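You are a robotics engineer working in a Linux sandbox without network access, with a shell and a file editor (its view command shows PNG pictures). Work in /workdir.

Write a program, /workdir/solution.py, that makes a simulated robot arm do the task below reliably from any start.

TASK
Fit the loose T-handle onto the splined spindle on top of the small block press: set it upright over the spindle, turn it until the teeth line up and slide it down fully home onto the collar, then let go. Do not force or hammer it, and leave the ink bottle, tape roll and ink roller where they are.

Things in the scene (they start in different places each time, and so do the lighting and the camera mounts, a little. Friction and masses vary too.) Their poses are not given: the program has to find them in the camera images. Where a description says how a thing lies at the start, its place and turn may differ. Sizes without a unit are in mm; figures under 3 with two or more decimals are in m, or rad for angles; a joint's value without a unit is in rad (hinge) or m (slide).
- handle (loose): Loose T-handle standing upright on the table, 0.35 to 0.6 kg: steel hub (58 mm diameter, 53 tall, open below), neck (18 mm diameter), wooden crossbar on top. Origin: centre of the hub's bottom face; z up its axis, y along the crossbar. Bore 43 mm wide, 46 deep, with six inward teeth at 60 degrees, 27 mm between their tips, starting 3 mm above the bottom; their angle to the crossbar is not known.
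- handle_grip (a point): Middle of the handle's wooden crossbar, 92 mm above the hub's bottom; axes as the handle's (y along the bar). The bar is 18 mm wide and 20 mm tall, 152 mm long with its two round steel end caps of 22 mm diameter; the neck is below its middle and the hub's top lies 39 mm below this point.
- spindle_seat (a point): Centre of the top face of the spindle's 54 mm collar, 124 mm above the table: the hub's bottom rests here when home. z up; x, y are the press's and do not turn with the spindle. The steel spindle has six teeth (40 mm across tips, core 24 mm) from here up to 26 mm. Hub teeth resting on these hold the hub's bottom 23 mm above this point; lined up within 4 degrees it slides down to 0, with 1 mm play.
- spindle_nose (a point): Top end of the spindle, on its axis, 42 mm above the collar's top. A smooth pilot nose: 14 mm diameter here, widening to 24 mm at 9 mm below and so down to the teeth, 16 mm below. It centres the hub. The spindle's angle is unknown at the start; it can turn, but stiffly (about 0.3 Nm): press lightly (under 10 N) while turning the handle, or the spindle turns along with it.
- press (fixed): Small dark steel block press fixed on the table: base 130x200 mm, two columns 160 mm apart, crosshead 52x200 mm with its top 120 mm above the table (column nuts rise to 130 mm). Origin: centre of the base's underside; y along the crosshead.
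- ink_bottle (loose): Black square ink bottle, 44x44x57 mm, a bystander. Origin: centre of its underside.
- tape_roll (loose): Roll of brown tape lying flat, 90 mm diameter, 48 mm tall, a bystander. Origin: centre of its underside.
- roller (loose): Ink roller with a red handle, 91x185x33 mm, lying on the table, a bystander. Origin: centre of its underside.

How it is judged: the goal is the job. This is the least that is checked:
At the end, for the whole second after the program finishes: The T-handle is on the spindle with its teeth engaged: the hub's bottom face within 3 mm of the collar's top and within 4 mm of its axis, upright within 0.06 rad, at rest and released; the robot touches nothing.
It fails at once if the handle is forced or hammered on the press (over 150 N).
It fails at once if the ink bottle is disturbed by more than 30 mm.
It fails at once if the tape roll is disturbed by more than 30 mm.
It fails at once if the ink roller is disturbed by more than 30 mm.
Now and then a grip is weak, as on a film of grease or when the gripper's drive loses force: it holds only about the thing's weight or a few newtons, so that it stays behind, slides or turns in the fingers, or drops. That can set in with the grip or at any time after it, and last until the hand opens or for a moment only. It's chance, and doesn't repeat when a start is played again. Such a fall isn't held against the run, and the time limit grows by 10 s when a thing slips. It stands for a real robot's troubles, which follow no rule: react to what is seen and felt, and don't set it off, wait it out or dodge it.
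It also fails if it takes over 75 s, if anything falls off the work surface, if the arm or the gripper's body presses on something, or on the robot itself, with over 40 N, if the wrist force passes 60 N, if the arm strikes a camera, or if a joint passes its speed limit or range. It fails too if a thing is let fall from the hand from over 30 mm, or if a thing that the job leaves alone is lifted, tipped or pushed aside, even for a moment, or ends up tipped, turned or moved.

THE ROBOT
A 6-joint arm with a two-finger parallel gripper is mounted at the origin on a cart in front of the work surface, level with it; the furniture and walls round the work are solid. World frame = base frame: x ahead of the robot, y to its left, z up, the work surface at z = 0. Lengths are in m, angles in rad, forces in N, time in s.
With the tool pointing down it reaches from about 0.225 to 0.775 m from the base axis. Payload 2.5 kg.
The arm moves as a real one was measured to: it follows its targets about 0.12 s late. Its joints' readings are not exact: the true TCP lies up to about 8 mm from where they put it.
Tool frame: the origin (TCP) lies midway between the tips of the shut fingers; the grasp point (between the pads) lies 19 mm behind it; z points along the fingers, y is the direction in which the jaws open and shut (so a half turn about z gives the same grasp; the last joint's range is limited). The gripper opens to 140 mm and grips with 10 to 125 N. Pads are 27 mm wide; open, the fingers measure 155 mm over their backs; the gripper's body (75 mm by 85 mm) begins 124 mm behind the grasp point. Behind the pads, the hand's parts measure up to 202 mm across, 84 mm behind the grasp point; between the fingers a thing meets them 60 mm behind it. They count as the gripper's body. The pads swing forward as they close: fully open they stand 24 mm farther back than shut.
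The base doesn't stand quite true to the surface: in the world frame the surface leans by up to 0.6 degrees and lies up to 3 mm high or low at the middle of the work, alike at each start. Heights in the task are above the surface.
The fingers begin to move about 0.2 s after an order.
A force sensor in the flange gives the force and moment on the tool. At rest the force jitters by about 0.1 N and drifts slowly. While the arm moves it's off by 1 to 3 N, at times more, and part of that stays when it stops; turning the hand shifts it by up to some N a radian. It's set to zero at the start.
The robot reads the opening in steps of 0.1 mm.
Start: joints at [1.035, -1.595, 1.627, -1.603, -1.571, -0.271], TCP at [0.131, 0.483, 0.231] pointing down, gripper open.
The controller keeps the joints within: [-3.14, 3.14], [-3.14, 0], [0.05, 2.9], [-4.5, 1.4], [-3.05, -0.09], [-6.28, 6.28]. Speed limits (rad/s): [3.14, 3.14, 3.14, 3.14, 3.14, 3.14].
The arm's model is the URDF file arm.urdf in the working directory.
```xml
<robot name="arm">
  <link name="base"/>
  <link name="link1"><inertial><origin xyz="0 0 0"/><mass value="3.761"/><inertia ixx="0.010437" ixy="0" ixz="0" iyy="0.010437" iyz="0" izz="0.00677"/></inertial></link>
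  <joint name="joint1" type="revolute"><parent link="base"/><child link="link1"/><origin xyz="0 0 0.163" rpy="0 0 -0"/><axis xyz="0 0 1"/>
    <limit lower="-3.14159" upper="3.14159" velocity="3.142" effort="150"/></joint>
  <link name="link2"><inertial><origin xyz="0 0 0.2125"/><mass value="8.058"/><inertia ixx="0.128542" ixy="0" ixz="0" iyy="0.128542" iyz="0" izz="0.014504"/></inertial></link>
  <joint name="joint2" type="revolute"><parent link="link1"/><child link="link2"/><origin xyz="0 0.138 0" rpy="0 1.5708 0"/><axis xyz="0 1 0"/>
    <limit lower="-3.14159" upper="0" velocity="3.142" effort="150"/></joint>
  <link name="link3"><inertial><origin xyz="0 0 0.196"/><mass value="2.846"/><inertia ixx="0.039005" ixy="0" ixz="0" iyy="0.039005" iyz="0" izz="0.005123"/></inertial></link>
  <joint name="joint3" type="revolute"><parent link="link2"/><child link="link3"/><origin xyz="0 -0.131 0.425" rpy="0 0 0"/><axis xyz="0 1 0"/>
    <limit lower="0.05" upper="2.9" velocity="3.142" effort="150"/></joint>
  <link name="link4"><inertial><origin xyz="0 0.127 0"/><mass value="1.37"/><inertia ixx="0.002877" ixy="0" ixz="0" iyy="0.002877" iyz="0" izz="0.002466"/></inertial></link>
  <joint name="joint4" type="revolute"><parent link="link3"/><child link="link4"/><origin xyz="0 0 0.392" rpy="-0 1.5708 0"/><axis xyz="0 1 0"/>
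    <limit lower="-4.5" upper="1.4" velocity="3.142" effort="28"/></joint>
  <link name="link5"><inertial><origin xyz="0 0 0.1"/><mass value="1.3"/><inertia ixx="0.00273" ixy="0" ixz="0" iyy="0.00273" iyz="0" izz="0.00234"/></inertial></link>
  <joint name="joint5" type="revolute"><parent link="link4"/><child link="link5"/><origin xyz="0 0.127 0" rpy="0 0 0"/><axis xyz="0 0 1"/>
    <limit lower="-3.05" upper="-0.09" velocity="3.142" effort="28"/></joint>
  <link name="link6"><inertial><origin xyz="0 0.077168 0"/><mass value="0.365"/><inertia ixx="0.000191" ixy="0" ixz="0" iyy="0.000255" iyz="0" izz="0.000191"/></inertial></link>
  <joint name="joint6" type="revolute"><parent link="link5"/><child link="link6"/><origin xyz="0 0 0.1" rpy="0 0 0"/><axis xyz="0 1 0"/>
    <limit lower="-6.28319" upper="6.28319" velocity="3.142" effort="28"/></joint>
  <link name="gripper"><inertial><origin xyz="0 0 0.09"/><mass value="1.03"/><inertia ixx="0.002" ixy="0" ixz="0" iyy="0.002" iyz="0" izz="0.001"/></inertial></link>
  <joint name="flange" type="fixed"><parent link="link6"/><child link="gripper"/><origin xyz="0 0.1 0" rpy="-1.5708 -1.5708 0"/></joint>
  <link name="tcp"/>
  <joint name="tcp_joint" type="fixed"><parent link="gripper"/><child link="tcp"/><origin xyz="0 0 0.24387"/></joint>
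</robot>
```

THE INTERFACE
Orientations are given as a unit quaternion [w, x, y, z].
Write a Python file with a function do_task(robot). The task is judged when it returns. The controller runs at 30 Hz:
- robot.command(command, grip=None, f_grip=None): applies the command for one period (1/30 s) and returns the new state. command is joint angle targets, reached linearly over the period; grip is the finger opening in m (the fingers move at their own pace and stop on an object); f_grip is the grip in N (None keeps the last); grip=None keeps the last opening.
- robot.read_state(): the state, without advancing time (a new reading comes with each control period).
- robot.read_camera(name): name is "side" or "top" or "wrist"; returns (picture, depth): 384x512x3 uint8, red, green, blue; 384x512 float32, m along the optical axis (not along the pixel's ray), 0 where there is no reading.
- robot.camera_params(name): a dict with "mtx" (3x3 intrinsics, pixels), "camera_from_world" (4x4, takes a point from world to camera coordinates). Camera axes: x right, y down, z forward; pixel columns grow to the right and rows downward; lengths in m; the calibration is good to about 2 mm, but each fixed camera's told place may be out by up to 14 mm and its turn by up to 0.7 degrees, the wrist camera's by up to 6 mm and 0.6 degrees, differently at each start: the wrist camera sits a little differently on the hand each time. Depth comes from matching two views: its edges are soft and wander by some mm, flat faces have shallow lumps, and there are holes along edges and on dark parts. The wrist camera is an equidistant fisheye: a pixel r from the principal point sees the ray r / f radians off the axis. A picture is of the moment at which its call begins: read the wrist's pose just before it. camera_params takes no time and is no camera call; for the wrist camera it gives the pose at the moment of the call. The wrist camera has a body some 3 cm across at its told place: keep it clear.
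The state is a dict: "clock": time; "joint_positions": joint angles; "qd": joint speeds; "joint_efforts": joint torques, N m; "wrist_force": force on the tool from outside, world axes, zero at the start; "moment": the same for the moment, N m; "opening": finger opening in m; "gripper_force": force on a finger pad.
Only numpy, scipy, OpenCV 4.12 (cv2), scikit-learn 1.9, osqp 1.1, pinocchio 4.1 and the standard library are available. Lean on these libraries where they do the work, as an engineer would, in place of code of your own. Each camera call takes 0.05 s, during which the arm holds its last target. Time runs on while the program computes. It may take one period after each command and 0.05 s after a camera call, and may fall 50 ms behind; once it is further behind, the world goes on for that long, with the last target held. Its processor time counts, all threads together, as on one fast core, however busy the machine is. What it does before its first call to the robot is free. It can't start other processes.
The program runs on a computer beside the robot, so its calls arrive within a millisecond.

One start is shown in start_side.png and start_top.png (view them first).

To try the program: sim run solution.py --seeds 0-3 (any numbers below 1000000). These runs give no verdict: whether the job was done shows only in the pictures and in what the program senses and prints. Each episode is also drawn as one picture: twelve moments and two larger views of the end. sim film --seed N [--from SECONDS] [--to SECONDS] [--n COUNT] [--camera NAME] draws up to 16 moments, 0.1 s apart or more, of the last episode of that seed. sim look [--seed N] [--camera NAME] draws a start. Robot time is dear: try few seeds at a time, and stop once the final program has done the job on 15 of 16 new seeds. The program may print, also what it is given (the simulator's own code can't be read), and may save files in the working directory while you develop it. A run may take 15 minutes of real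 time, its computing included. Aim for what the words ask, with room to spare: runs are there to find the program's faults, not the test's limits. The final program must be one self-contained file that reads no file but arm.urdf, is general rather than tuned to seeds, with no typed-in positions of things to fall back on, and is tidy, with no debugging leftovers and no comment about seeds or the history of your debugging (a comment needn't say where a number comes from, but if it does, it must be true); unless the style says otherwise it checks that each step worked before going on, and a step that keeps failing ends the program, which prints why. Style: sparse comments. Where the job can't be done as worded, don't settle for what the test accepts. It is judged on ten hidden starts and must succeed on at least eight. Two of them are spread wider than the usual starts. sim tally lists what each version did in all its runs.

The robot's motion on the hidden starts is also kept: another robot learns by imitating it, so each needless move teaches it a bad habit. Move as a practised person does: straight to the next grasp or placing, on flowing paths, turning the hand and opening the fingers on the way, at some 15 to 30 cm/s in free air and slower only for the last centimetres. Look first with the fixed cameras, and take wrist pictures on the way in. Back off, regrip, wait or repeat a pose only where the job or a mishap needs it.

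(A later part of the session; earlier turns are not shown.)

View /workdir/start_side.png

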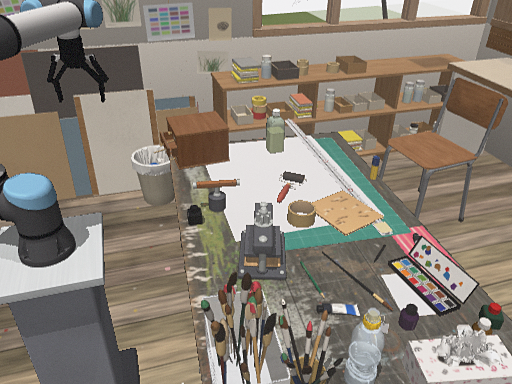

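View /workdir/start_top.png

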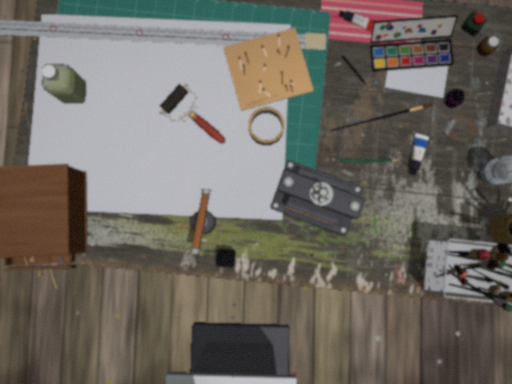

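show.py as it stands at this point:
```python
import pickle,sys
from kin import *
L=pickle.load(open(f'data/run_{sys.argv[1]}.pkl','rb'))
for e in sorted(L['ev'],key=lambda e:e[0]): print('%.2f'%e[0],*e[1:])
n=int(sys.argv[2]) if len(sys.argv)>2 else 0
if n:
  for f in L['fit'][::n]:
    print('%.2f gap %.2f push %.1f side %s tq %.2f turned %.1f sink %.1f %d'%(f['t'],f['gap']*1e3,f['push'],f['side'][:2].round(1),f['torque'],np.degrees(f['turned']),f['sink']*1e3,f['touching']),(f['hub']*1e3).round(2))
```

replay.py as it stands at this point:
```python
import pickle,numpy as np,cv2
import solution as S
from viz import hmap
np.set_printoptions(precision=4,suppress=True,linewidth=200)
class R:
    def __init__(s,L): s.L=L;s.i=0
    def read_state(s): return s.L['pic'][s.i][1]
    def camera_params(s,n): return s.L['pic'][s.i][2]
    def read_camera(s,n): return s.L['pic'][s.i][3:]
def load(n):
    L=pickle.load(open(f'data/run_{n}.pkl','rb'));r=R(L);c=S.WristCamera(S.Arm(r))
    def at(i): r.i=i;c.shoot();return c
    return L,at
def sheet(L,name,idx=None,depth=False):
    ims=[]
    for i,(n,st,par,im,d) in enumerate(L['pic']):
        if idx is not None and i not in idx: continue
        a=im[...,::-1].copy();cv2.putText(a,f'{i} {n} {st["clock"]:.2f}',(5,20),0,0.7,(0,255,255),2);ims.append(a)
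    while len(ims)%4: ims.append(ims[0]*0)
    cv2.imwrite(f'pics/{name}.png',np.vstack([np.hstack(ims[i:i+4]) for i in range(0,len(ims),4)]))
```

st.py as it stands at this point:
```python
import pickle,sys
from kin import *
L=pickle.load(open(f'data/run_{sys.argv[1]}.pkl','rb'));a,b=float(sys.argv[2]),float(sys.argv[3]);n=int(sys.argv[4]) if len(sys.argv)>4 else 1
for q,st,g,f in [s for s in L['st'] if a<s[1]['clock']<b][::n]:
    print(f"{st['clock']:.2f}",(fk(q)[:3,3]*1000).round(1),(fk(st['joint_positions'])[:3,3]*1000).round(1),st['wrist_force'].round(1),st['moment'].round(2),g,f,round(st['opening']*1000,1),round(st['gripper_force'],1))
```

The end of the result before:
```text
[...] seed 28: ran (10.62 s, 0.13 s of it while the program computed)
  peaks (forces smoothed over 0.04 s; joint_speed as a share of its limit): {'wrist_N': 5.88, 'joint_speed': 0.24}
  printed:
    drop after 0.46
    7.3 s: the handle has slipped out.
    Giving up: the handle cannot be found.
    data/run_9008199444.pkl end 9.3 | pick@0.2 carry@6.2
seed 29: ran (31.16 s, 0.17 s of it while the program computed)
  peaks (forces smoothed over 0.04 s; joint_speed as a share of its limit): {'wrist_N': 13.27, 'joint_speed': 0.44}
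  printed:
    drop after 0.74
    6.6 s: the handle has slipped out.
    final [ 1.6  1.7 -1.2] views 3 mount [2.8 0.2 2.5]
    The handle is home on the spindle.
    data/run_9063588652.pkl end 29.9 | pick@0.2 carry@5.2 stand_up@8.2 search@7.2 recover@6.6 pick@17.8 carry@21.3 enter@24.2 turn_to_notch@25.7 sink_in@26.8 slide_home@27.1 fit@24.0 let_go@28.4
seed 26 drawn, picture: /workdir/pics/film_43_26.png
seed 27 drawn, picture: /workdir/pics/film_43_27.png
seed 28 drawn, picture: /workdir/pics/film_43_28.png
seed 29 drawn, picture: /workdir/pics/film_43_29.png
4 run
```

```bash
cd /workdir; python3 show.py 9086059336 | head -40; python3 show.py 9008199444; python3 show.py 9065492244 | head -24; sim film --seed 27 --from 7 --to 23 --n 16 --camera side;  python3 - <<'E'
from replay import *
L,at=load(9008199444);sheet(L,'z',range(6,20))
E
```

View /workdir/pics/z.png

```text
0.22 pick until 3.60
1.93 find_bar Bar(top=array([0.4599, 0.2267, 0.097 ]), yaw=np.float64(1.2071591448222267))
2.25 find_bar Bar(top=array([0.4587, 0.2256, 0.0974]), yaw=np.float64(1.1831138948309303))
3.60 held_handle (array([-0.0007,  0.    ,  0.0661]), np.float64(0.00979476520008728))
3.60 carry MISHAP the handle has slipped out
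4.05 held_handle (array([-0.0008,  0.    ,  0.0661]), np.float64(0.010786967589008264))
5.35 find_bar None
5.35 find_bar None
5.35 find_lying None
5.93 find_bar None
5.93 find_bar None
5.93 find_lying None
6.08 find_bar None
6.08 find_bar None
6.08 find_lying None
7.88 find_bar None
7.88 find_bar None
7.88 find_lying (array([0.4244, 0.283 , 0.0293]), array([-0.0784,  0.9422, -0.3256]))
8.03 find_bar None
8.03 find_bar None
8.03 find_lying (array([0.4243, 0.2836, 0.0306]), array([-0.0777,  0.9351, -0.3458]))
8.03 stand_up until 23.27
23.43 find_bar None
23.43 find_bar None
23.43 find_lying (array([0.4288, 0.2818, 0.0308]), array([-0.0665,  0.9367, -0.3439]))
23.57 find_bar None
23.57 find_bar None
23.57 find_lying (array([0.4286, 0.2814, 0.0291]), array([-0.0605,  0.9463, -0.3175]))
23.57 stand_up until 38.16
38.31 find_bar None
38.31 find_bar None
38.31 find_lying (array([0.4334, 0.2792, 0.0292]), array([-0.0549,  0.9466, -0.3176]))
38.46 find_bar None
38.46 find_bar None
38.46 find_lying (array([0.4336, 0.2795, 0.0302]), array([-0.0575,  0.941 , -0.3333]))
38.46 stand_up until 53.10
53.25 find_bar None
53.25 find_bar None
53.25 find_lying (array([0.4331, 0.2743, 0.0297]), array([ 0.9269,  0.242 , -0.2869]))
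53.40 find_bar None
0.23 pick until 6.25
3.55 find_bar Bar(top=array([0.4645, 0.0922, 0.0973]), yaw=np.float64(-1.4271111506867245))
3.87 find_bar Bar(top=array([0.465 , 0.0926, 0.0973]), yaw=np.float64(-1.4272627209878617))
4.18 find_bar Bar(top=array([0.4655, 0.0937, 0.0973]), yaw=np.float64(-1.4350356321061328))
4.50 find_bar Bar(top=array([0.4655, 0.0937, 0.0976]), yaw=np.float64(-1.4317050274534817))
6.25 held_handle (array([0.0002, 0.    , 0.066 ]), np.float64(-0.008543180542751952))
6.25 carry MISHAP the handle has slipped out
6.70 held_handle (array([0.0002, 0.    , 0.066 ]), np.float64(-0.008374744061863813))
8.00 find_bar None
8.00 find_bar None
8.00 find_lying None
8.58 find_bar None
8.58 find_bar None
8.58 find_lying None
8.73 find_bar None
8.73 find_bar None
8.73 find_lying None
9.17 find_bar None
9.17 find_bar None
9.17 find_lying None
9.32 find_bar None
9.32 find_bar None
9.32 find_lying None
0.23 pick until 4.67
2.98 find_bar Bar(top=array([ 0.4718, -0.1518,  0.0975]), yaw=np.float64(-0.49488856111390883))
3.29 find_bar Bar(top=array([ 0.4731, -0.1522,  0.0985]), yaw=np.float64(-0.4984698975652108))
4.67 held_handle (array([-0.0014,  0.    ,  0.0654]), np.float64(0.019507822105927396))
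4.67 carry MISHAP the handle has slipped out
5.12 held_handle (array([-0.0013,  0.    ,  0.0654]), np.float64(0.018984020009470057))
5.81 find_seat array([0.5714, 0.0685, 0.1207])
5.81 held_handle (array([-0.0013,  0.    ,  0.0654]), np.float64(0.018570641804904944))
6.09 find_seat array([0.5706, 0.0675, 0.1199])
6.09 held_handle None
6.09 recover until 19.01
6.71 search until 19.01
6.76 find_bar None
6.76 find_bar None
6.76 find_lying (array([ 0.4638, -0.1638,  0.0337]), array([-0.6208, -0.6934, -0.3658]))
6.91 find_bar None
6.91 find_bar None
6.91 find_lying None
7.62 find_bar None
7.62 find_bar None
7.62 find_lying None
7.78 find_bar None
7.78 find_bar None
7.78 find_lying None
picture: /workdir/pics/part_0_27.png
```

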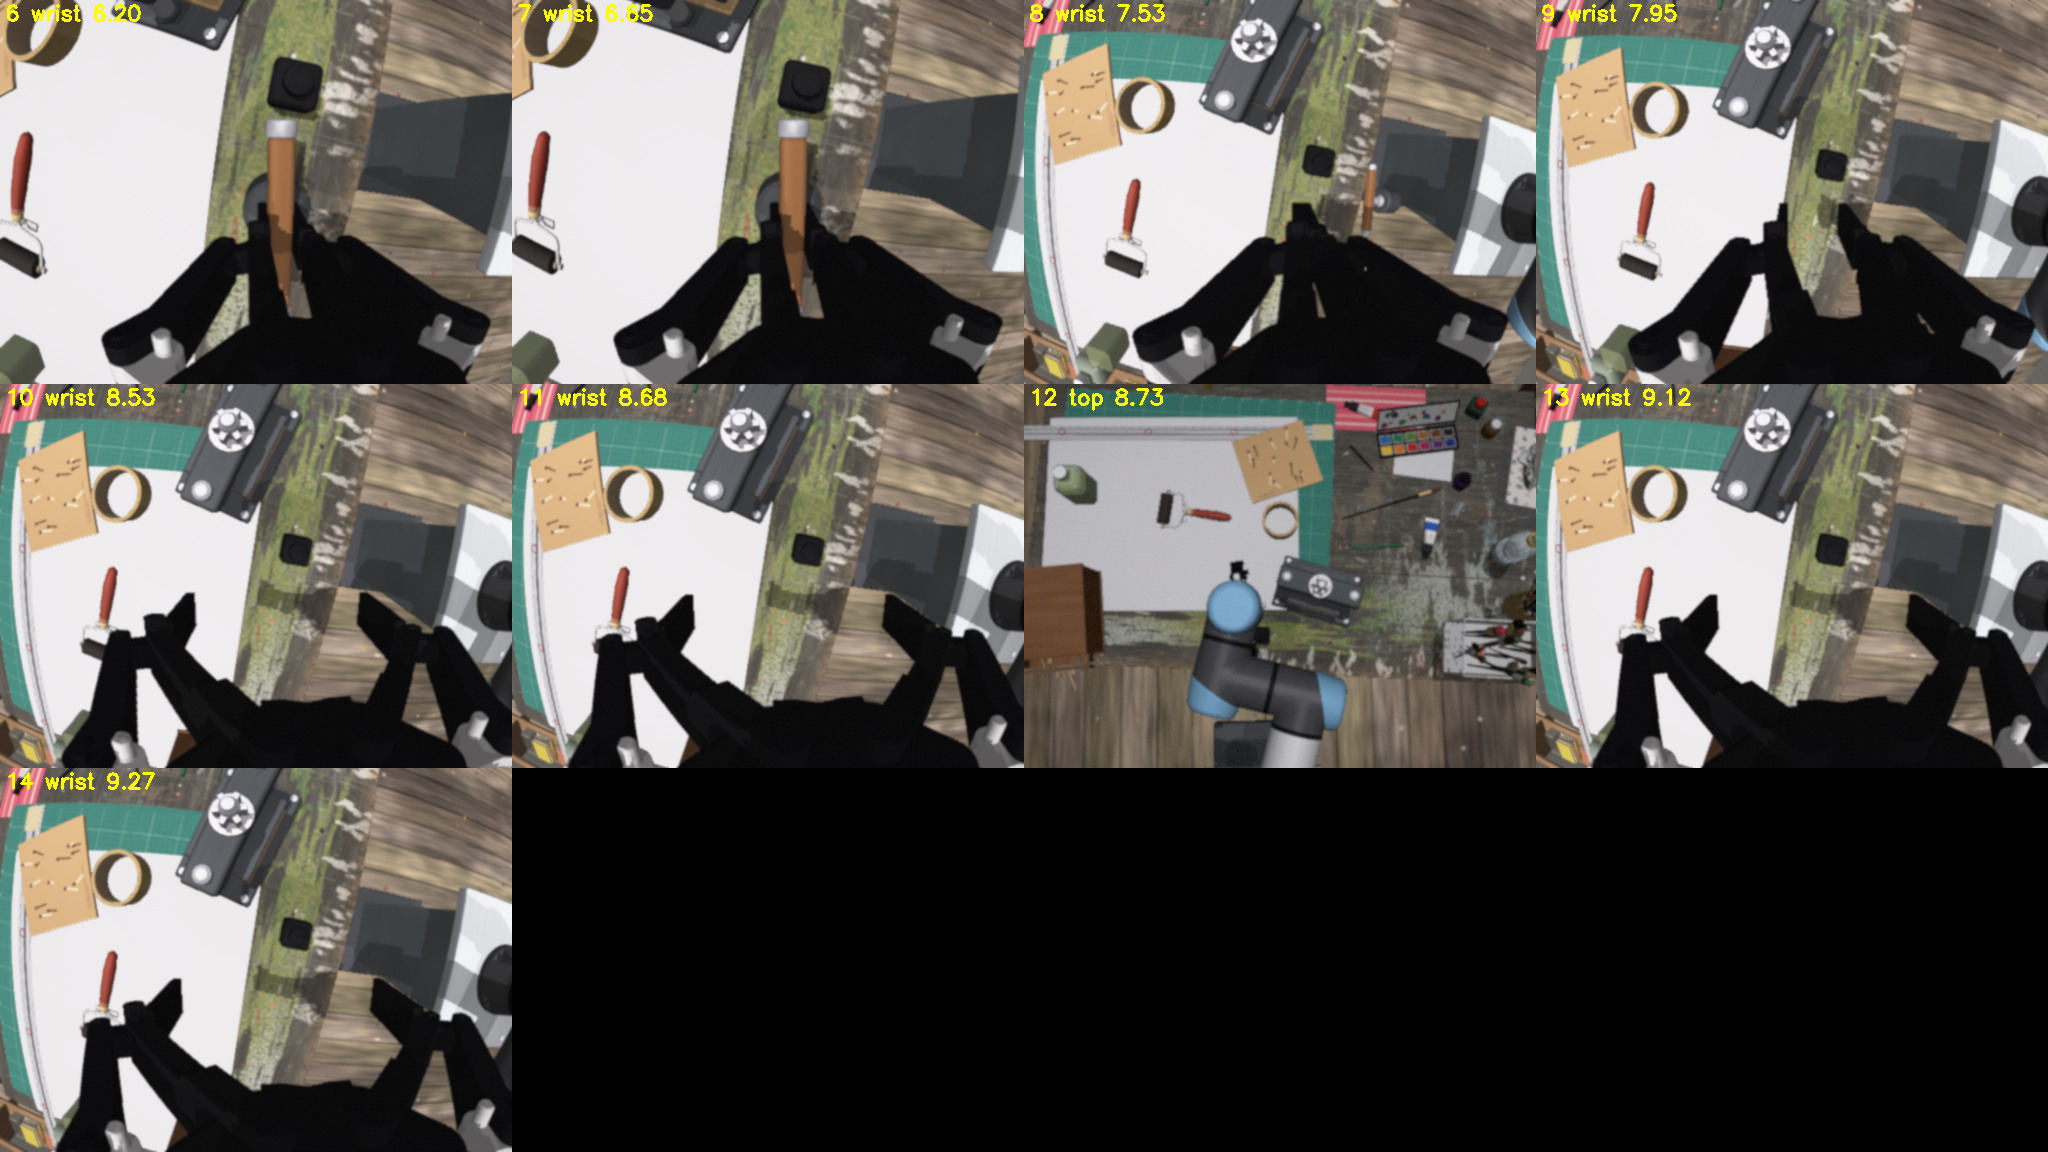

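View /workdir/pics/part_0_27.png

```bash
cd /workdir; python3 st.py 9086059336 8 23 6;  python3 st.py 9063588652 10 17 4
```

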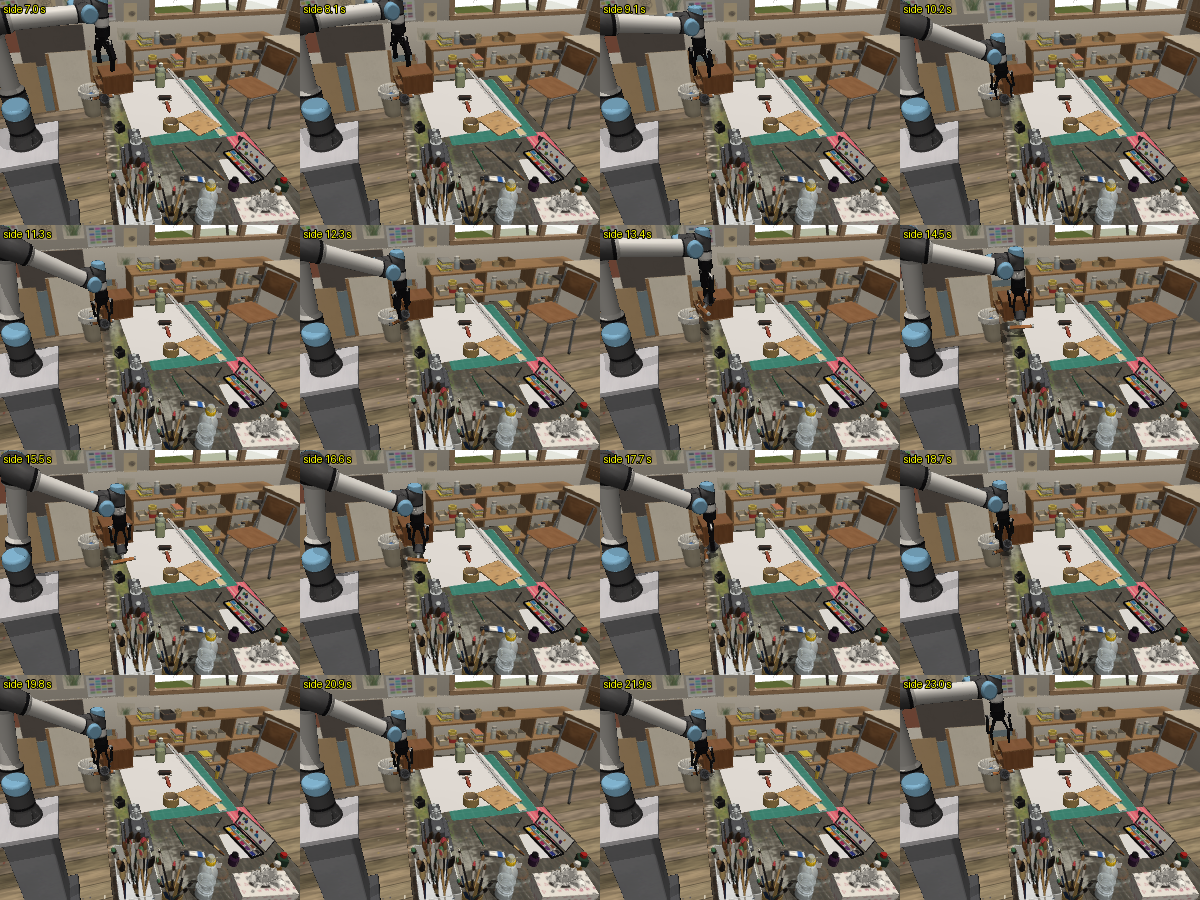

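```text
8.21 [435. 300. 240.] [435. 300. 240.] [-1.5 -1.5  0.2] [-0.05  0.06 -0.01] 0.085 60.0 140.0 0.0
8.41 [434.6 299.4 237.1] [434.9 299.8 239.3] [-1.3 -2.   0.3] [-0.04  0.04 -0.01] 0.085 60.0 134.1 0.0
8.61 [433.  296.9 225. ] [434.  298.4 232.6] [-0.8 -0.4  0.7] [-0.    0.05 -0.  ] 0.085 60.0 86.1 0.0
8.81 [430.3 292.9 202.4] [432.  295.2 215.9] [-0.8 -1.2  0.6] [-0.02  0.05 -0.  ] 0.085 60.0 84.9 0.0
9.01 [427.5 288.5 169.6] [429.3 291.  188.6] [-2.   0.1  0.5] [0.01 0.04 0.  ] 0.085 60.0 84.9 0.0
9.21 [425.4 285.3 132.6] [426.7 287.  153.4] [ 0.4  0.5 -0. ] [0.02 0.   0.  ] 0.085 60.0 84.9 0.0
9.41 [424.5 283.8  97.2] [425.1 284.6 116.6] [-0.8  0.4  1. ] [ 0.02  0.01 -0.  ] 0.085 60.0 84.9 0.0
9.61 [424.3 283.6  69.8] [424.4 283.7  84.5] [ 0.4  0.2 -0.3] [0.02 0.   0.  ] 0.085 60.0 84.9 0.0
9.81 [424.3 283.6  50.2] [424.3 283.6  60.8] [-0.2  0.5 -0.4] [0.05 0.   0.  ] 0.085 60.0 84.9 0.0
10.01 [424.3 283.6  36.2] [424.3 283.6  43.7] [ 0.6  1.4 -0.7] [ 0.06  0.01 -0.  ] 0.085 60.0 84.9 0.0
10.21 [424.3 283.6  26.1] [424.3 283.6  31.6] [-0.2  1.2 -0.1] [ 0.04  0.01 -0.  ] 0.085 60.0 84.9 0.0
10.41 [424.3 283.6  19.1] [424.3 283.6  22.8] [-0.5  1.3  0.3] [0.05 0.03 0.  ] 0.085 60.0 84.9 0.0
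10.61 [424.3 283.6  16.6] [424.3 283.6  17.6] [-0.3  0.4  0.3] [0.03 0.02 0.  ] 0.085 60.0 84.9 0.0
10.81 [424.3 283.6  16.6] [424.3 283.6  16.6] [-0.3  1.6  0.1] [0.05 0.01 0.  ] 0.0 60.0 84.9 0.0
11.01 [424.3 283.6  16.6] [424.5 283.6  16.7] [-4.9 -2.  13.5] [-0.63  1.47  0.03] 0.0 60.0 55.8 59.9
11.21 [424.3 283.6  17.1] [424.8 283.8  17.1] [1.2 2.2 3.4] [ 0.33 -0.45 -0.03] 0.0 60.0 55.8 59.9
11.41 [424.3 283.6  20.1] [424.1 283.5  17.9] [ 0.7  1.4 -5.5] [-0.09 -0.01 -0.01] 0.0 60.0 55.8 60.5
11.61 [424.3 283.6  27.9] [423.8 283.4  22.7] [-0.6  0.3 -5.8] [-0.35 -0.   -0.07] 0.0 60.0 55.8 60.5
11.81 [424.3 283.6  40.3] [424.4 281.   32.2] [  4.5 -15.1  -7.1] [-6.42 -1.27 -1.29] 0.0 60.0 55.6 60.9
12.01 [424.3 283.6  57.4] [424.6 280.8  46.7] [  4.5 -14.   -8.7] [-6.42 -1.41 -1.18] 0.0 60.0 55.6 62.5
12.21 [424.7 283.3  79.1] [424.3 281.5  65.8] [ 2.1 -8.6 -8.5] [-4.28 -0.69 -0.58] 0.0 60.0 55.6 60.9
12.41 [426.  281.9 103.5] [424.9 281.1  88.8] [ 1.6 -7.1 -9.7] [-3.84 -0.47 -0.36] 0.0 60.0 55.6 60.9
12.61 [428.6 279.2 127.8] [427.  279.1 113.4] [ 3.2 -3.8 -8.7] [-1.97 -1.09  0.15] 0.0 60.0 55.6 61.4
12.81 [433.3 274.4 151.5] [430.2 277.2 137.8] [-2.3  3.2 -5.2] [ 0.11  0.04 -0.01] 0.0 60.0 55.6 61.3
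13.01 [441.1 266.3 173.3] [436.2 271.1 160.8] [-3.5  2.8 -5.7] [ 0.13  0.07 -0.02] 0.0 60.0 55.6 61.3
13.21 [453.6 253.4 189.8] [446.  261.  180.7] [-2.4  2.5 -5.8] [ 0.17  0.1  -0.02] 0.0 60.0 55.6 61.3
13.41 [470.  236.5 196.2] [460.5 246.1 193. ] [-2.7  3.1 -4.7] [ 0.16  0.1  -0.02] 0.0 60.0 55.6 61.3
13.61 [486.6 219.3 191.6] [477.3 228.8 194.6] [-3.5  2.9 -4.8] [ 0.14  0.09 -0.03] 0.0 60.0 55.6 61.3
13.81 [499.5 206.  175.6] [492.5 213.  184.7] [-2.2  2.2 -3.6] [ 0.09  0.06 -0.02] 0.0 60.0 55.6 61.3
14.01 [507.2 198.  153.8] [503.  202.2 165.7] [-3.3  2.  -5. ] [ 0.1   0.08 -0.02] 0.0 60.0 55.6 61.3
14.21 [511.6 193.5 130. ] [509.1 195.8 142.9] [-3.7  2.5 -5.3] [ 0.11  0.13 -0.03] 0.0 60.0 55.6 61.3
14.41 [513.8 191.2 107.3] [512.4 192.4 119.2] [-4.6  1.2 -4.8] [ 0.1   0.13 -0.03] 0.0 60.0 55.6 61.3
14.61 [514.7 190.3  88.7] [513.9 190.7  98.3] [-3.6  1.7 -5.4] [ 0.11  0.16 -0.03] 0.0 60.0 55.6 61.3
14.81 [515.  190.   73.6] [514.4 190.1  81.3] [-4.5  2.1 -4.8] [ 0.13  0.17 -0.03] 0.0 60.0 55.6 61.3
15.01 [515.  190.   61.6] [514.6 190.   67.7] [-4.   0.6 -5.2] [ 0.1   0.18 -0.03] 0.0 60.0 55.6 61.3
15.21 [515.  190.   51.9] [514.5 190.   56.7] [-4.1  1.1 -5.6] [ 0.1   0.19 -0.03] 0.0 60.0 55.6 61.3
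15.41 [515.  190.   44.2] [515.  190.2  48.5] [-5.2  3.7 11.9] [ 0.5   1.52 -0.22] 0.0 60.0 55.6 62.6
15.61 [514.8 190.4  48.5] [515.2 190.   48.4] [-3.7 -0.1  2.9] [-0.75  0.32  0.07] 0.0 60.0 55.6 61.7
15.81 [514.1 191.1  48.5] [514.7 190.4  48.6] [-3.7 -0.3  2.5] [-0.65  0.22  0.07] 0.0 60.0 55.6 61.7
16.01 [512.5 192.7  48.5] [513.7 191.5  48.6] [-2.9 -0.1  2.9] [-0.66  0.24  0.08] 0.0 60.0 55.6 61.7
16.21 [510.  195.3  48.5] [511.7 193.5  48.6] [-3.3 -0.9  2.7] [-0.65  0.3   0.08] 0.0 60.0 55.6 61.7
16.41 [506.7 198.7  48.5] [508.8 196.5  48.6] [-3.8  0.4  3.7] [-0.6   0.38  0.09] 0.0 60.0 55.6 61.7
16.61 [502.5 203.1  48.5] [505.1 200.3  48.6] [-2.6  0.   3.8] [-0.55  0.44  0.08] 0.0 60.0 55.6 61.8
16.81 [497.4 208.3  48.5] [500.4 205.1  48.6] [-2.5  0.4  3.6] [-0.44  0.46  0.07] 0.0 60.0 55.6 61.8
17.01 [491.5 214.4  48.5] [495.  210.8  48.6] [-2.1  1.6  2.2] [-0.3   0.48  0.07] 0.0 60.0 55.6 61.7
17.21 [484.7 221.4  48.5] [488.6 217.3  48.6] [-2.8  0.7  2.9] [-0.2   0.45  0.07] 0.0 60.0 55.6 61.7
17.41 [477.  229.3  48.5] [481.4 224.7  48.5] [-2.5  0.8  2.2] [-0.11  0.41  0.06] 0.0 60.0 55.6 61.7
17.61 [468.5 238.   48.5] [473.3 233.1  48.4] [-1.2  1.6  1.5] [0.01 0.33 0.04] 0.0 60.0 55.6 61.6
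17.81 [460.3 246.5  48.5] [464.8 241.8  48.4] [-2.3  1.4 -0.3] [0.06 0.23 0.02] 0.0 60.0 55.6 61.5
18.01 [452.9 254.1  48.5] [456.8 249.9  48.3] [-0.7  1.7 -1.5] [0.09 0.2  0.02] 0.0 60.0 55.6 61.5
18.21 [446.3 260.9  48.5] [449.8 257.1  48.3] [-1.1  2.2 -2.6] [0.12 0.15 0.02] 0.0 60.0 55.6 61.4
18.41 [440.5 267.   48.5] [443.4 263.6  48.2] [-0.9  1.1 -2.6] [0.12 0.12 0.02] 0.0 60.0 55.6 61.4
18.61 [435.2 272.4  48.5] [437.8 269.3  48.2] [ 1.3  1.  -3.8] [0.11 0.07 0.02] 0.0 60.0 55.6 61.3
18.81 [430.5 277.2  48.5] [432.8 274.5  48.1] [-0.1  0.8 -4.1] [0.1  0.04 0.02] 0.0 60.0 55.6 61.3
19.01 [426.3 281.5  48.4] [428.3 279.1  48.1] [-0.9  1.5 -3.9] [0.09 0.04 0.02] 0.0 60.0 55.6 61.3
19.21 [424.3 283.6  45. ] [424.9 282.9  47.3] [-1.3  0.3  1.6] [0.13 0.13 0.02] 0.0 60.0 55.6 61.7
19.41 [424.3 283.6  40.3] [425.3 284.   44. ] [-2.7 -1.3 15.5] [ 0.13 -0.04  0.04] 0.0 60.0 55.6 62.4
19.61 [424.3 283.6  36. ] [425.7 283.9  39.7] [-1.1 -2.2 15.8] [-0.24 -0.76 -0.1 ] 0.0 60.0 55.6 62.0
19.81 [424.3 283.6  32.2] [425.8 283.8  35.7] [ 0.2 -2.2 14.5] [-0.2  -0.99 -0.15] 0.0 60.0 55.6 61.8
20.01 [424.3 283.6  28.8] [425.8 283.8  32. ] [ 0.1 -2.3 14.4] [-0.14 -1.02 -0.16] 0.0 60.0 55.6 61.6
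20.21 [424.3 283.6  25.8] [425.8 283.8  28.7] [-0.2 -2.4 13.8] [-0.11 -1.02 -0.16] 0.0 60.0 55.6 61.5
20.41 [424.3 283.6  23.1] [425.8 283.8  25.8] [-0.3 -1.9 12.9] [-0.06 -0.99 -0.15] 0.0 60.0 55.6 61.3
20.61 [424.3 283.6  20.6] [425.7 283.8  23.2] [ 0.4 -2.  13.1] [ 0.01 -1.04 -0.17] 0.0 60.0 55.6 60.9
20.81 [424.3 283.6  18.5] [425.7 283.8  20.8] [ 0.3 -2.1 12.3] [ 0.03 -1.03 -0.16] 0.0 60.0 55.6 60.7
21.01 [424.3 283.6  17.1] [425.6 283.8  18.9] [-0.  -2.2 12. ] [ 0.05 -0.98 -0.15] 0.0 60.0 55.6 60.5
21.21 [424.3 283.6  16.6] [425.7 283.8  18.1] [-1.2 -2.8 15.8] [-0.16 -0.52 -0.09] 0.0 60.0 55.6 60.8
21.41 [424.3 283.6  16.6] [425.7 283.8  17.9] [-1.6 -2.7 17.4] [-0.32 -0.31 -0.08] 0.085 60.0 55.6 60.8
21.61 [424.3 283.6  16.6] [424.4 283.6  16.7] [0.4 1.  0.4] [ 0.06 -0.01  0.  ] 0.085 60.0 84.1 0.0
21.81 [424.3 283.6  23.2] [424.2 283.6  18.2] [ 0.3  1.5 -0.8] [ 0.06 -0.    0.  ] 0.085 60.0 84.9 0.0
22.01 [424.3 283.6  51.3] [424.1 283.5  33.6] [-0.2  0.4 -1.5] [0.04 0.01 0.  ] 0.085 60.0 84.9 0.0
22.21 [424.3 283.6 101.1] [424.4 283.6  72. ] [ 0.3  1.2 -0.7] [ 0.04  0.   -0.  ] 0.085 60.0 84.9 0.0
22.41 [424.3 283.6 155.3] [424.8 283.8 125.4] [ 0.4  1.3 -0.4] [ 0.04 -0.01  0.  ] 0.085 60.0 84.9 0.0
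22.61 [424.3 283.6 194.8] [424.8 283.8 174.1] [-0.2  0.6  0.4] [0.04 0.02 0.  ] 0.085 60.0 84.9 0.0
22.81 [424.3 283.6 218.9] [424.6 283.7 206.2] [-0.7  0.9 -0.1] [ 0.04  0.02 -0.  ] 0.085 60.0 84.9 0.0
10.03 [ 433.1 -122.    58.3] [ 432.7 -111.    66.8] [-0.8 -1.8 -1.8] [ 1.52  0.12 -0.  ] 0.085 60.0 84.9 0.0
10.16 [ 434.6 -133.1   50.3] [ 433.8 -123.6   56.7] [-0.  -0.8 -2.1] [ 1.54  0.17 -0.01] 0.085 60.0 84.9 0.0
10.29 [ 435.9 -142.    43.9] [ 435.  -134.3   49. ] [ 0.2 -0.8 -1.9] [ 1.56  0.21 -0.01] 0.085 60.0 84.9 0.0
10.43 [ 436.9 -149.3   38.7] [ 436.  -143.    42.9] [-0.2 -2.1 -0.7] [1.55 0.2  0.  ] 0.085 60.0 84.9 0.0
10.56 [ 437.7 -155.2   34.5] [ 437.  -150.2   38. ] [-1.1 -2.5 -1.3] [1.53 0.2  0.  ] 0.085 60.0 84.9 0.0
10.69 [ 438.3 -160.    31. ] [ 437.8 -155.9   33.9] [-1.  -2.1 -1.1] [1.54 0.2  0.  ] 0.085 60.0 84.9 0.0
10.82 [ 438.9 -163.9   28.2] [ 438.4 -160.6   30.6] [-0.6 -2.2 -1.8] [1.53 0.2  0.  ] 0.085 60.0 84.9 0.0
10.96 [ 439.2 -166.6   26.3] [ 438.9 -164.3   28. ] [-0.7 -2.9 -1.1] [1.54 0.21 0.01] 0.085 60.0 84.9 0.0
11.09 [ 439.4 -167.6   25.6] [ 439.2 -166.7   26.2] [-0.5 -2.  -1.1] [1.54 0.21 0.  ] 0.085 60.0 84.9 0.0
11.22 [ 439.4 -167.7   25.5] [ 439.3 -167.6   25.6] [ 0.1 -2.6 -1. ] [ 1.53  0.2  -0.  ] 0.0 60.0 84.9 0.0
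11.36 [ 439.4 -167.7   25.5] [ 439.4 -167.7   25.5] [-0.5 -2.4 -1. ] [1.53 0.2  0.  ] 0.0 60.0 84.9 0.0
11.49 [ 439.4 -167.7   25.5] [ 439.4 -167.7   25.7] [ 1.5 -3.4  3.3] [ 0.41 -0.14  0.34] 0.0 60.0 55.8 61.2
11.62 [ 439.4 -167.7   25.6] [ 439.4 -167.8   25.8] [-0.5 -2.7  0.5] [ 0.88  0.15 -0.04] 0.0 60.0 55.8 61.8
11.76 [ 439.4 -167.7   26.6] [ 439.3 -167.7   25.7] [-0.5 -2.1 -2.5] [1.63 0.18 0.05] 0.0 60.0 55.8 61.6
11.89 [ 439.4 -167.7   29.4] [ 439.1 -167.5   26.3] [-1.  -1.9 -6.2] [ 2.57  0.36 -0.01] 0.0 60.0 55.8 61.5
12.03 [ 439.4 -167.7   34.6] [ 439.2 -167.5   29.4] [-0.3 -1.2 -6.5] [ 2.42  0.34 -0.  ] 0.0 60.0 55.8 61.5
12.16 [ 439.4 -167.7   42.1] [ 439.3 -167.6   34.8] [-0.2 -2.  -6.2] [ 2.22  0.3  -0.01] 0.0 60.0 55.8 61.4
12.29 [ 439.4 -167.7   51.8] [ 439.3 -167.7   42.5] [-1.2 -0.7 -6.7] [1.94 0.27 0.01] 0.0 60.0 55.8 61.4
12.43 [ 439.4 -167.7   63.9] [ 439.4 -167.9   52.6] [-1.3 -0.4 -3.4] [ 1.21  0.19 -0.07] 0.0 60.0 55.8 57.6
12.56 [ 439.4 -167.5   78.2] [ 439.4 -167.8   64.8] [-1.8 -0.2 -5.8] [1.18 0.17 0.01] 0.0 60.0 54.6 67.3
12.69 [ 439.3 -166.5   94.6] [ 439.3 -167.5   79.5] [-0.6  0.6 -6.1] [0.7  0.11 0.  ] 0.0 60.0 54.6 67.3
12.82 [ 439.2 -163.2  111.4] [ 439.1 -166.    95.9] [ 0.4  0.1 -5.9] [0.19 0.04 0.01] 0.0 60.0 54.6 67.3
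12.96 [ 438.7 -151.3  118.2] [ 438.9 -161.2  112. ] [-1.2  0.2 -3.2] [-0.43 -0.01  0.02] 0.0 60.0 54.6 67.3
13.09 [ 438.5 -146.   104.2] [ 438.6 -151.1  113.1] [-1.1  1.3 -1.2] [-0.55 -0.08  0.02] 0.0 60.0 54.6 67.3
13.22 [ 438.5 -144.4   91.2] [ 438.2 -146.   101.3] [-1.8  1.  -2.4] [-1.17 -0.16  0.02] 0.0 60.0 54.6 67.3
13.36 [ 438.5 -143.8   80.1] [ 438.1 -144.4   89. ] [-1.6  1.4 -2.5] [-1.63 -0.23  0.02] 0.0 60.0 54.6 67.4
13.49 [ 438.4 -143.7   70.5] [ 438.2 -143.9   78.2] [-1.   1.2 -1.5] [-2.   -0.28  0.02] 0.0 60.0 54.6 67.4
13.62 [ 438.4 -143.7   62.3] [ 438.2 -143.8   68.8] [-0.8  1.9 -1.4] [-2.29 -0.32  0.02] 0.0 60.0 54.6 67.4
13.76 [ 438.4 -143.7   55.3] [ 438.3 -143.8   60.8] [-1.2  1.2 -0.4] [-2.5  -0.35  0.03] 0.0 60.0 54.6 67.4
13.89 [ 438.4 -143.7   49.2] [ 438.3 -143.9   53.9] [-1.5  0.7 -0. ] [-2.66 -0.36  0.02] 0.0 60.0 54.6 67.5
14.03 [ 438.4 -143.7   44. ] [ 438.3 -143.9   48. ] [-0.8  2.1 -1.2] [-2.75 -0.37  0.02] 0.0 60.0 54.6 67.5
14.16 [ 438.4 -143.7   39.6] [ 438.4 -143.9   43. ] [-0.6  1.7 -0.7] [-2.74 -0.39  0.03] 0.0 60.0 54.6 67.5
14.29 [ 438.4 -143.7   35.8] [ 438.4 -143.8   38.7] [-1.7  2.4 -0.5] [-2.72 -0.39  0.03] 0.0 60.0 54.6 67.5
14.43 [ 438.4 -143.7   32.6] [ 438.4 -143.8   35.1] [-1.   2.1 -0.2] [-2.72 -0.38  0.02] 0.0 60.0 54.6 67.5
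14.56 [ 438.4 -143.7   30.1] [ 438.4 -143.8   31.9] [-1.   1.7 -0.7] [-2.73 -0.38  0.02] 0.0 60.0 54.6 67.5
14.69 [ 438.4 -143.7   28.9] [ 438.4 -143.8   29.7] [-1.4  1.2  0.2] [-2.73 -0.38  0.02] 0.0 60.0 54.6 67.5
14.82 [ 438.4 -143.7   27.6] [ 438.4 -143.8   28.4] [-1.3  1.6 -0.1] [-2.71 -0.38  0.02] 0.0 60.0 54.6 67.5
14.96 [ 438.4 -143.7   25.2] [ 438.4 -143.8   27. ] [-1.9  1.9 -0.2] [-2.69 -0.38  0.02] 0.0 60.0 54.6 67.5
15.09 [ 438.4 -143.7   21.6] [ 438.4 -143.8   24.2] [-1.2  1.4  0. ] [-2.71 -0.38  0.02] 0.0 60.0 54.6 67.5
15.22 [ 438.4 -143.7   19.5] [ 438.4 -143.7   21.2] [-1.3 -0.4 11. ] [0.1  0.12 0.1 ] 0.0 60.0 54.6 68.1
15.36 [ 438.4 -143.3   20.4] [ 438.5 -143.3   21. ] [-1.8 -2.  16.7] [1.47 0.44 0.22] 0.085 60.0 54.8 68.4
15.49 [ 438.4 -143.3   20.4] [ 438.5 -143.3   20.8] [-1.5  1.5  3.7] [-1.55 -0.25  0.  ] 0.085 60.0 60.6 0.0
15.62 [ 438.4 -143.5   20.5] [ 438.4 -143.3   20.4] [-1.5  1.   3.6] [-1.56 -0.24  0.01] 0.085 60.0 84.9 0.0
15.76 [ 438.8 -146.8   22.9] [ 438.4 -144.    20.8] [-1.   1.9  3.1] [-1.59 -0.23  0.01] 0.085 60.0 84.9 0.0
15.89 [ 440.3 -157.6   30.6] [ 439.  -148.7   24.2] [-1.9  2.3  2.7] [-1.56 -0.23  0.02] 0.085 60.0 84.9 0.0
16.02 [ 443.  -177.1   44.6] [ 440.7 -161.1   33. ] [-1.5  2.7  1.4] [-1.48 -0.23  0.01] 0.085 60.0 84.9 0.0
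16.16 [ 446.6 -203.2   65.1] [ 443.6 -181.8   47.8] [-2.3  2.1  2.1] [-1.41 -0.22  0.01] 0.085 60.0 84.9 0.0
16.29 [ 448.7 -218.6   98.1] [ 446.9 -205.8   70.6] [-0.8  0.1  0.7] [-1.48 -0.23  0.01] 0.085 60.0 84.9 0.0
16.43 [ 448.  -213.8  134.8] [ 448.5 -217.   104. ] [-1.8  0.4  2.2] [-1.3  -0.19  0.01] 0.085 60.0 84.9 0.0
16.56 [ 445.9 -198.5  167.6] [ 447.8 -210.9  139.8] [-1.5  2.3  2.1] [-1.01 -0.16  0.02] 0.085 60.0 84.9 0.0
16.69 [ 443.7 -182.   192.8] [ 445.8 -195.8  171.4] [-2.7  1.6  1.5] [-0.73 -0.12  0.02] 0.085 60.0 84.9 0.0
16.82 [ 441.9 -168.8  210.2] [ 443.7 -180.2  195.2] [-1.5  2.   0.9] [-0.53 -0.1   0.02] 0.085 60.0 84.9 0.0
16.96 [ 440.5 -158.9  222.3] [ 441.8 -167.4  211.8] [-1.   1.1  0.9] [-0.36 -0.06  0.01] 0.085 60.0 84.9 0.0
```

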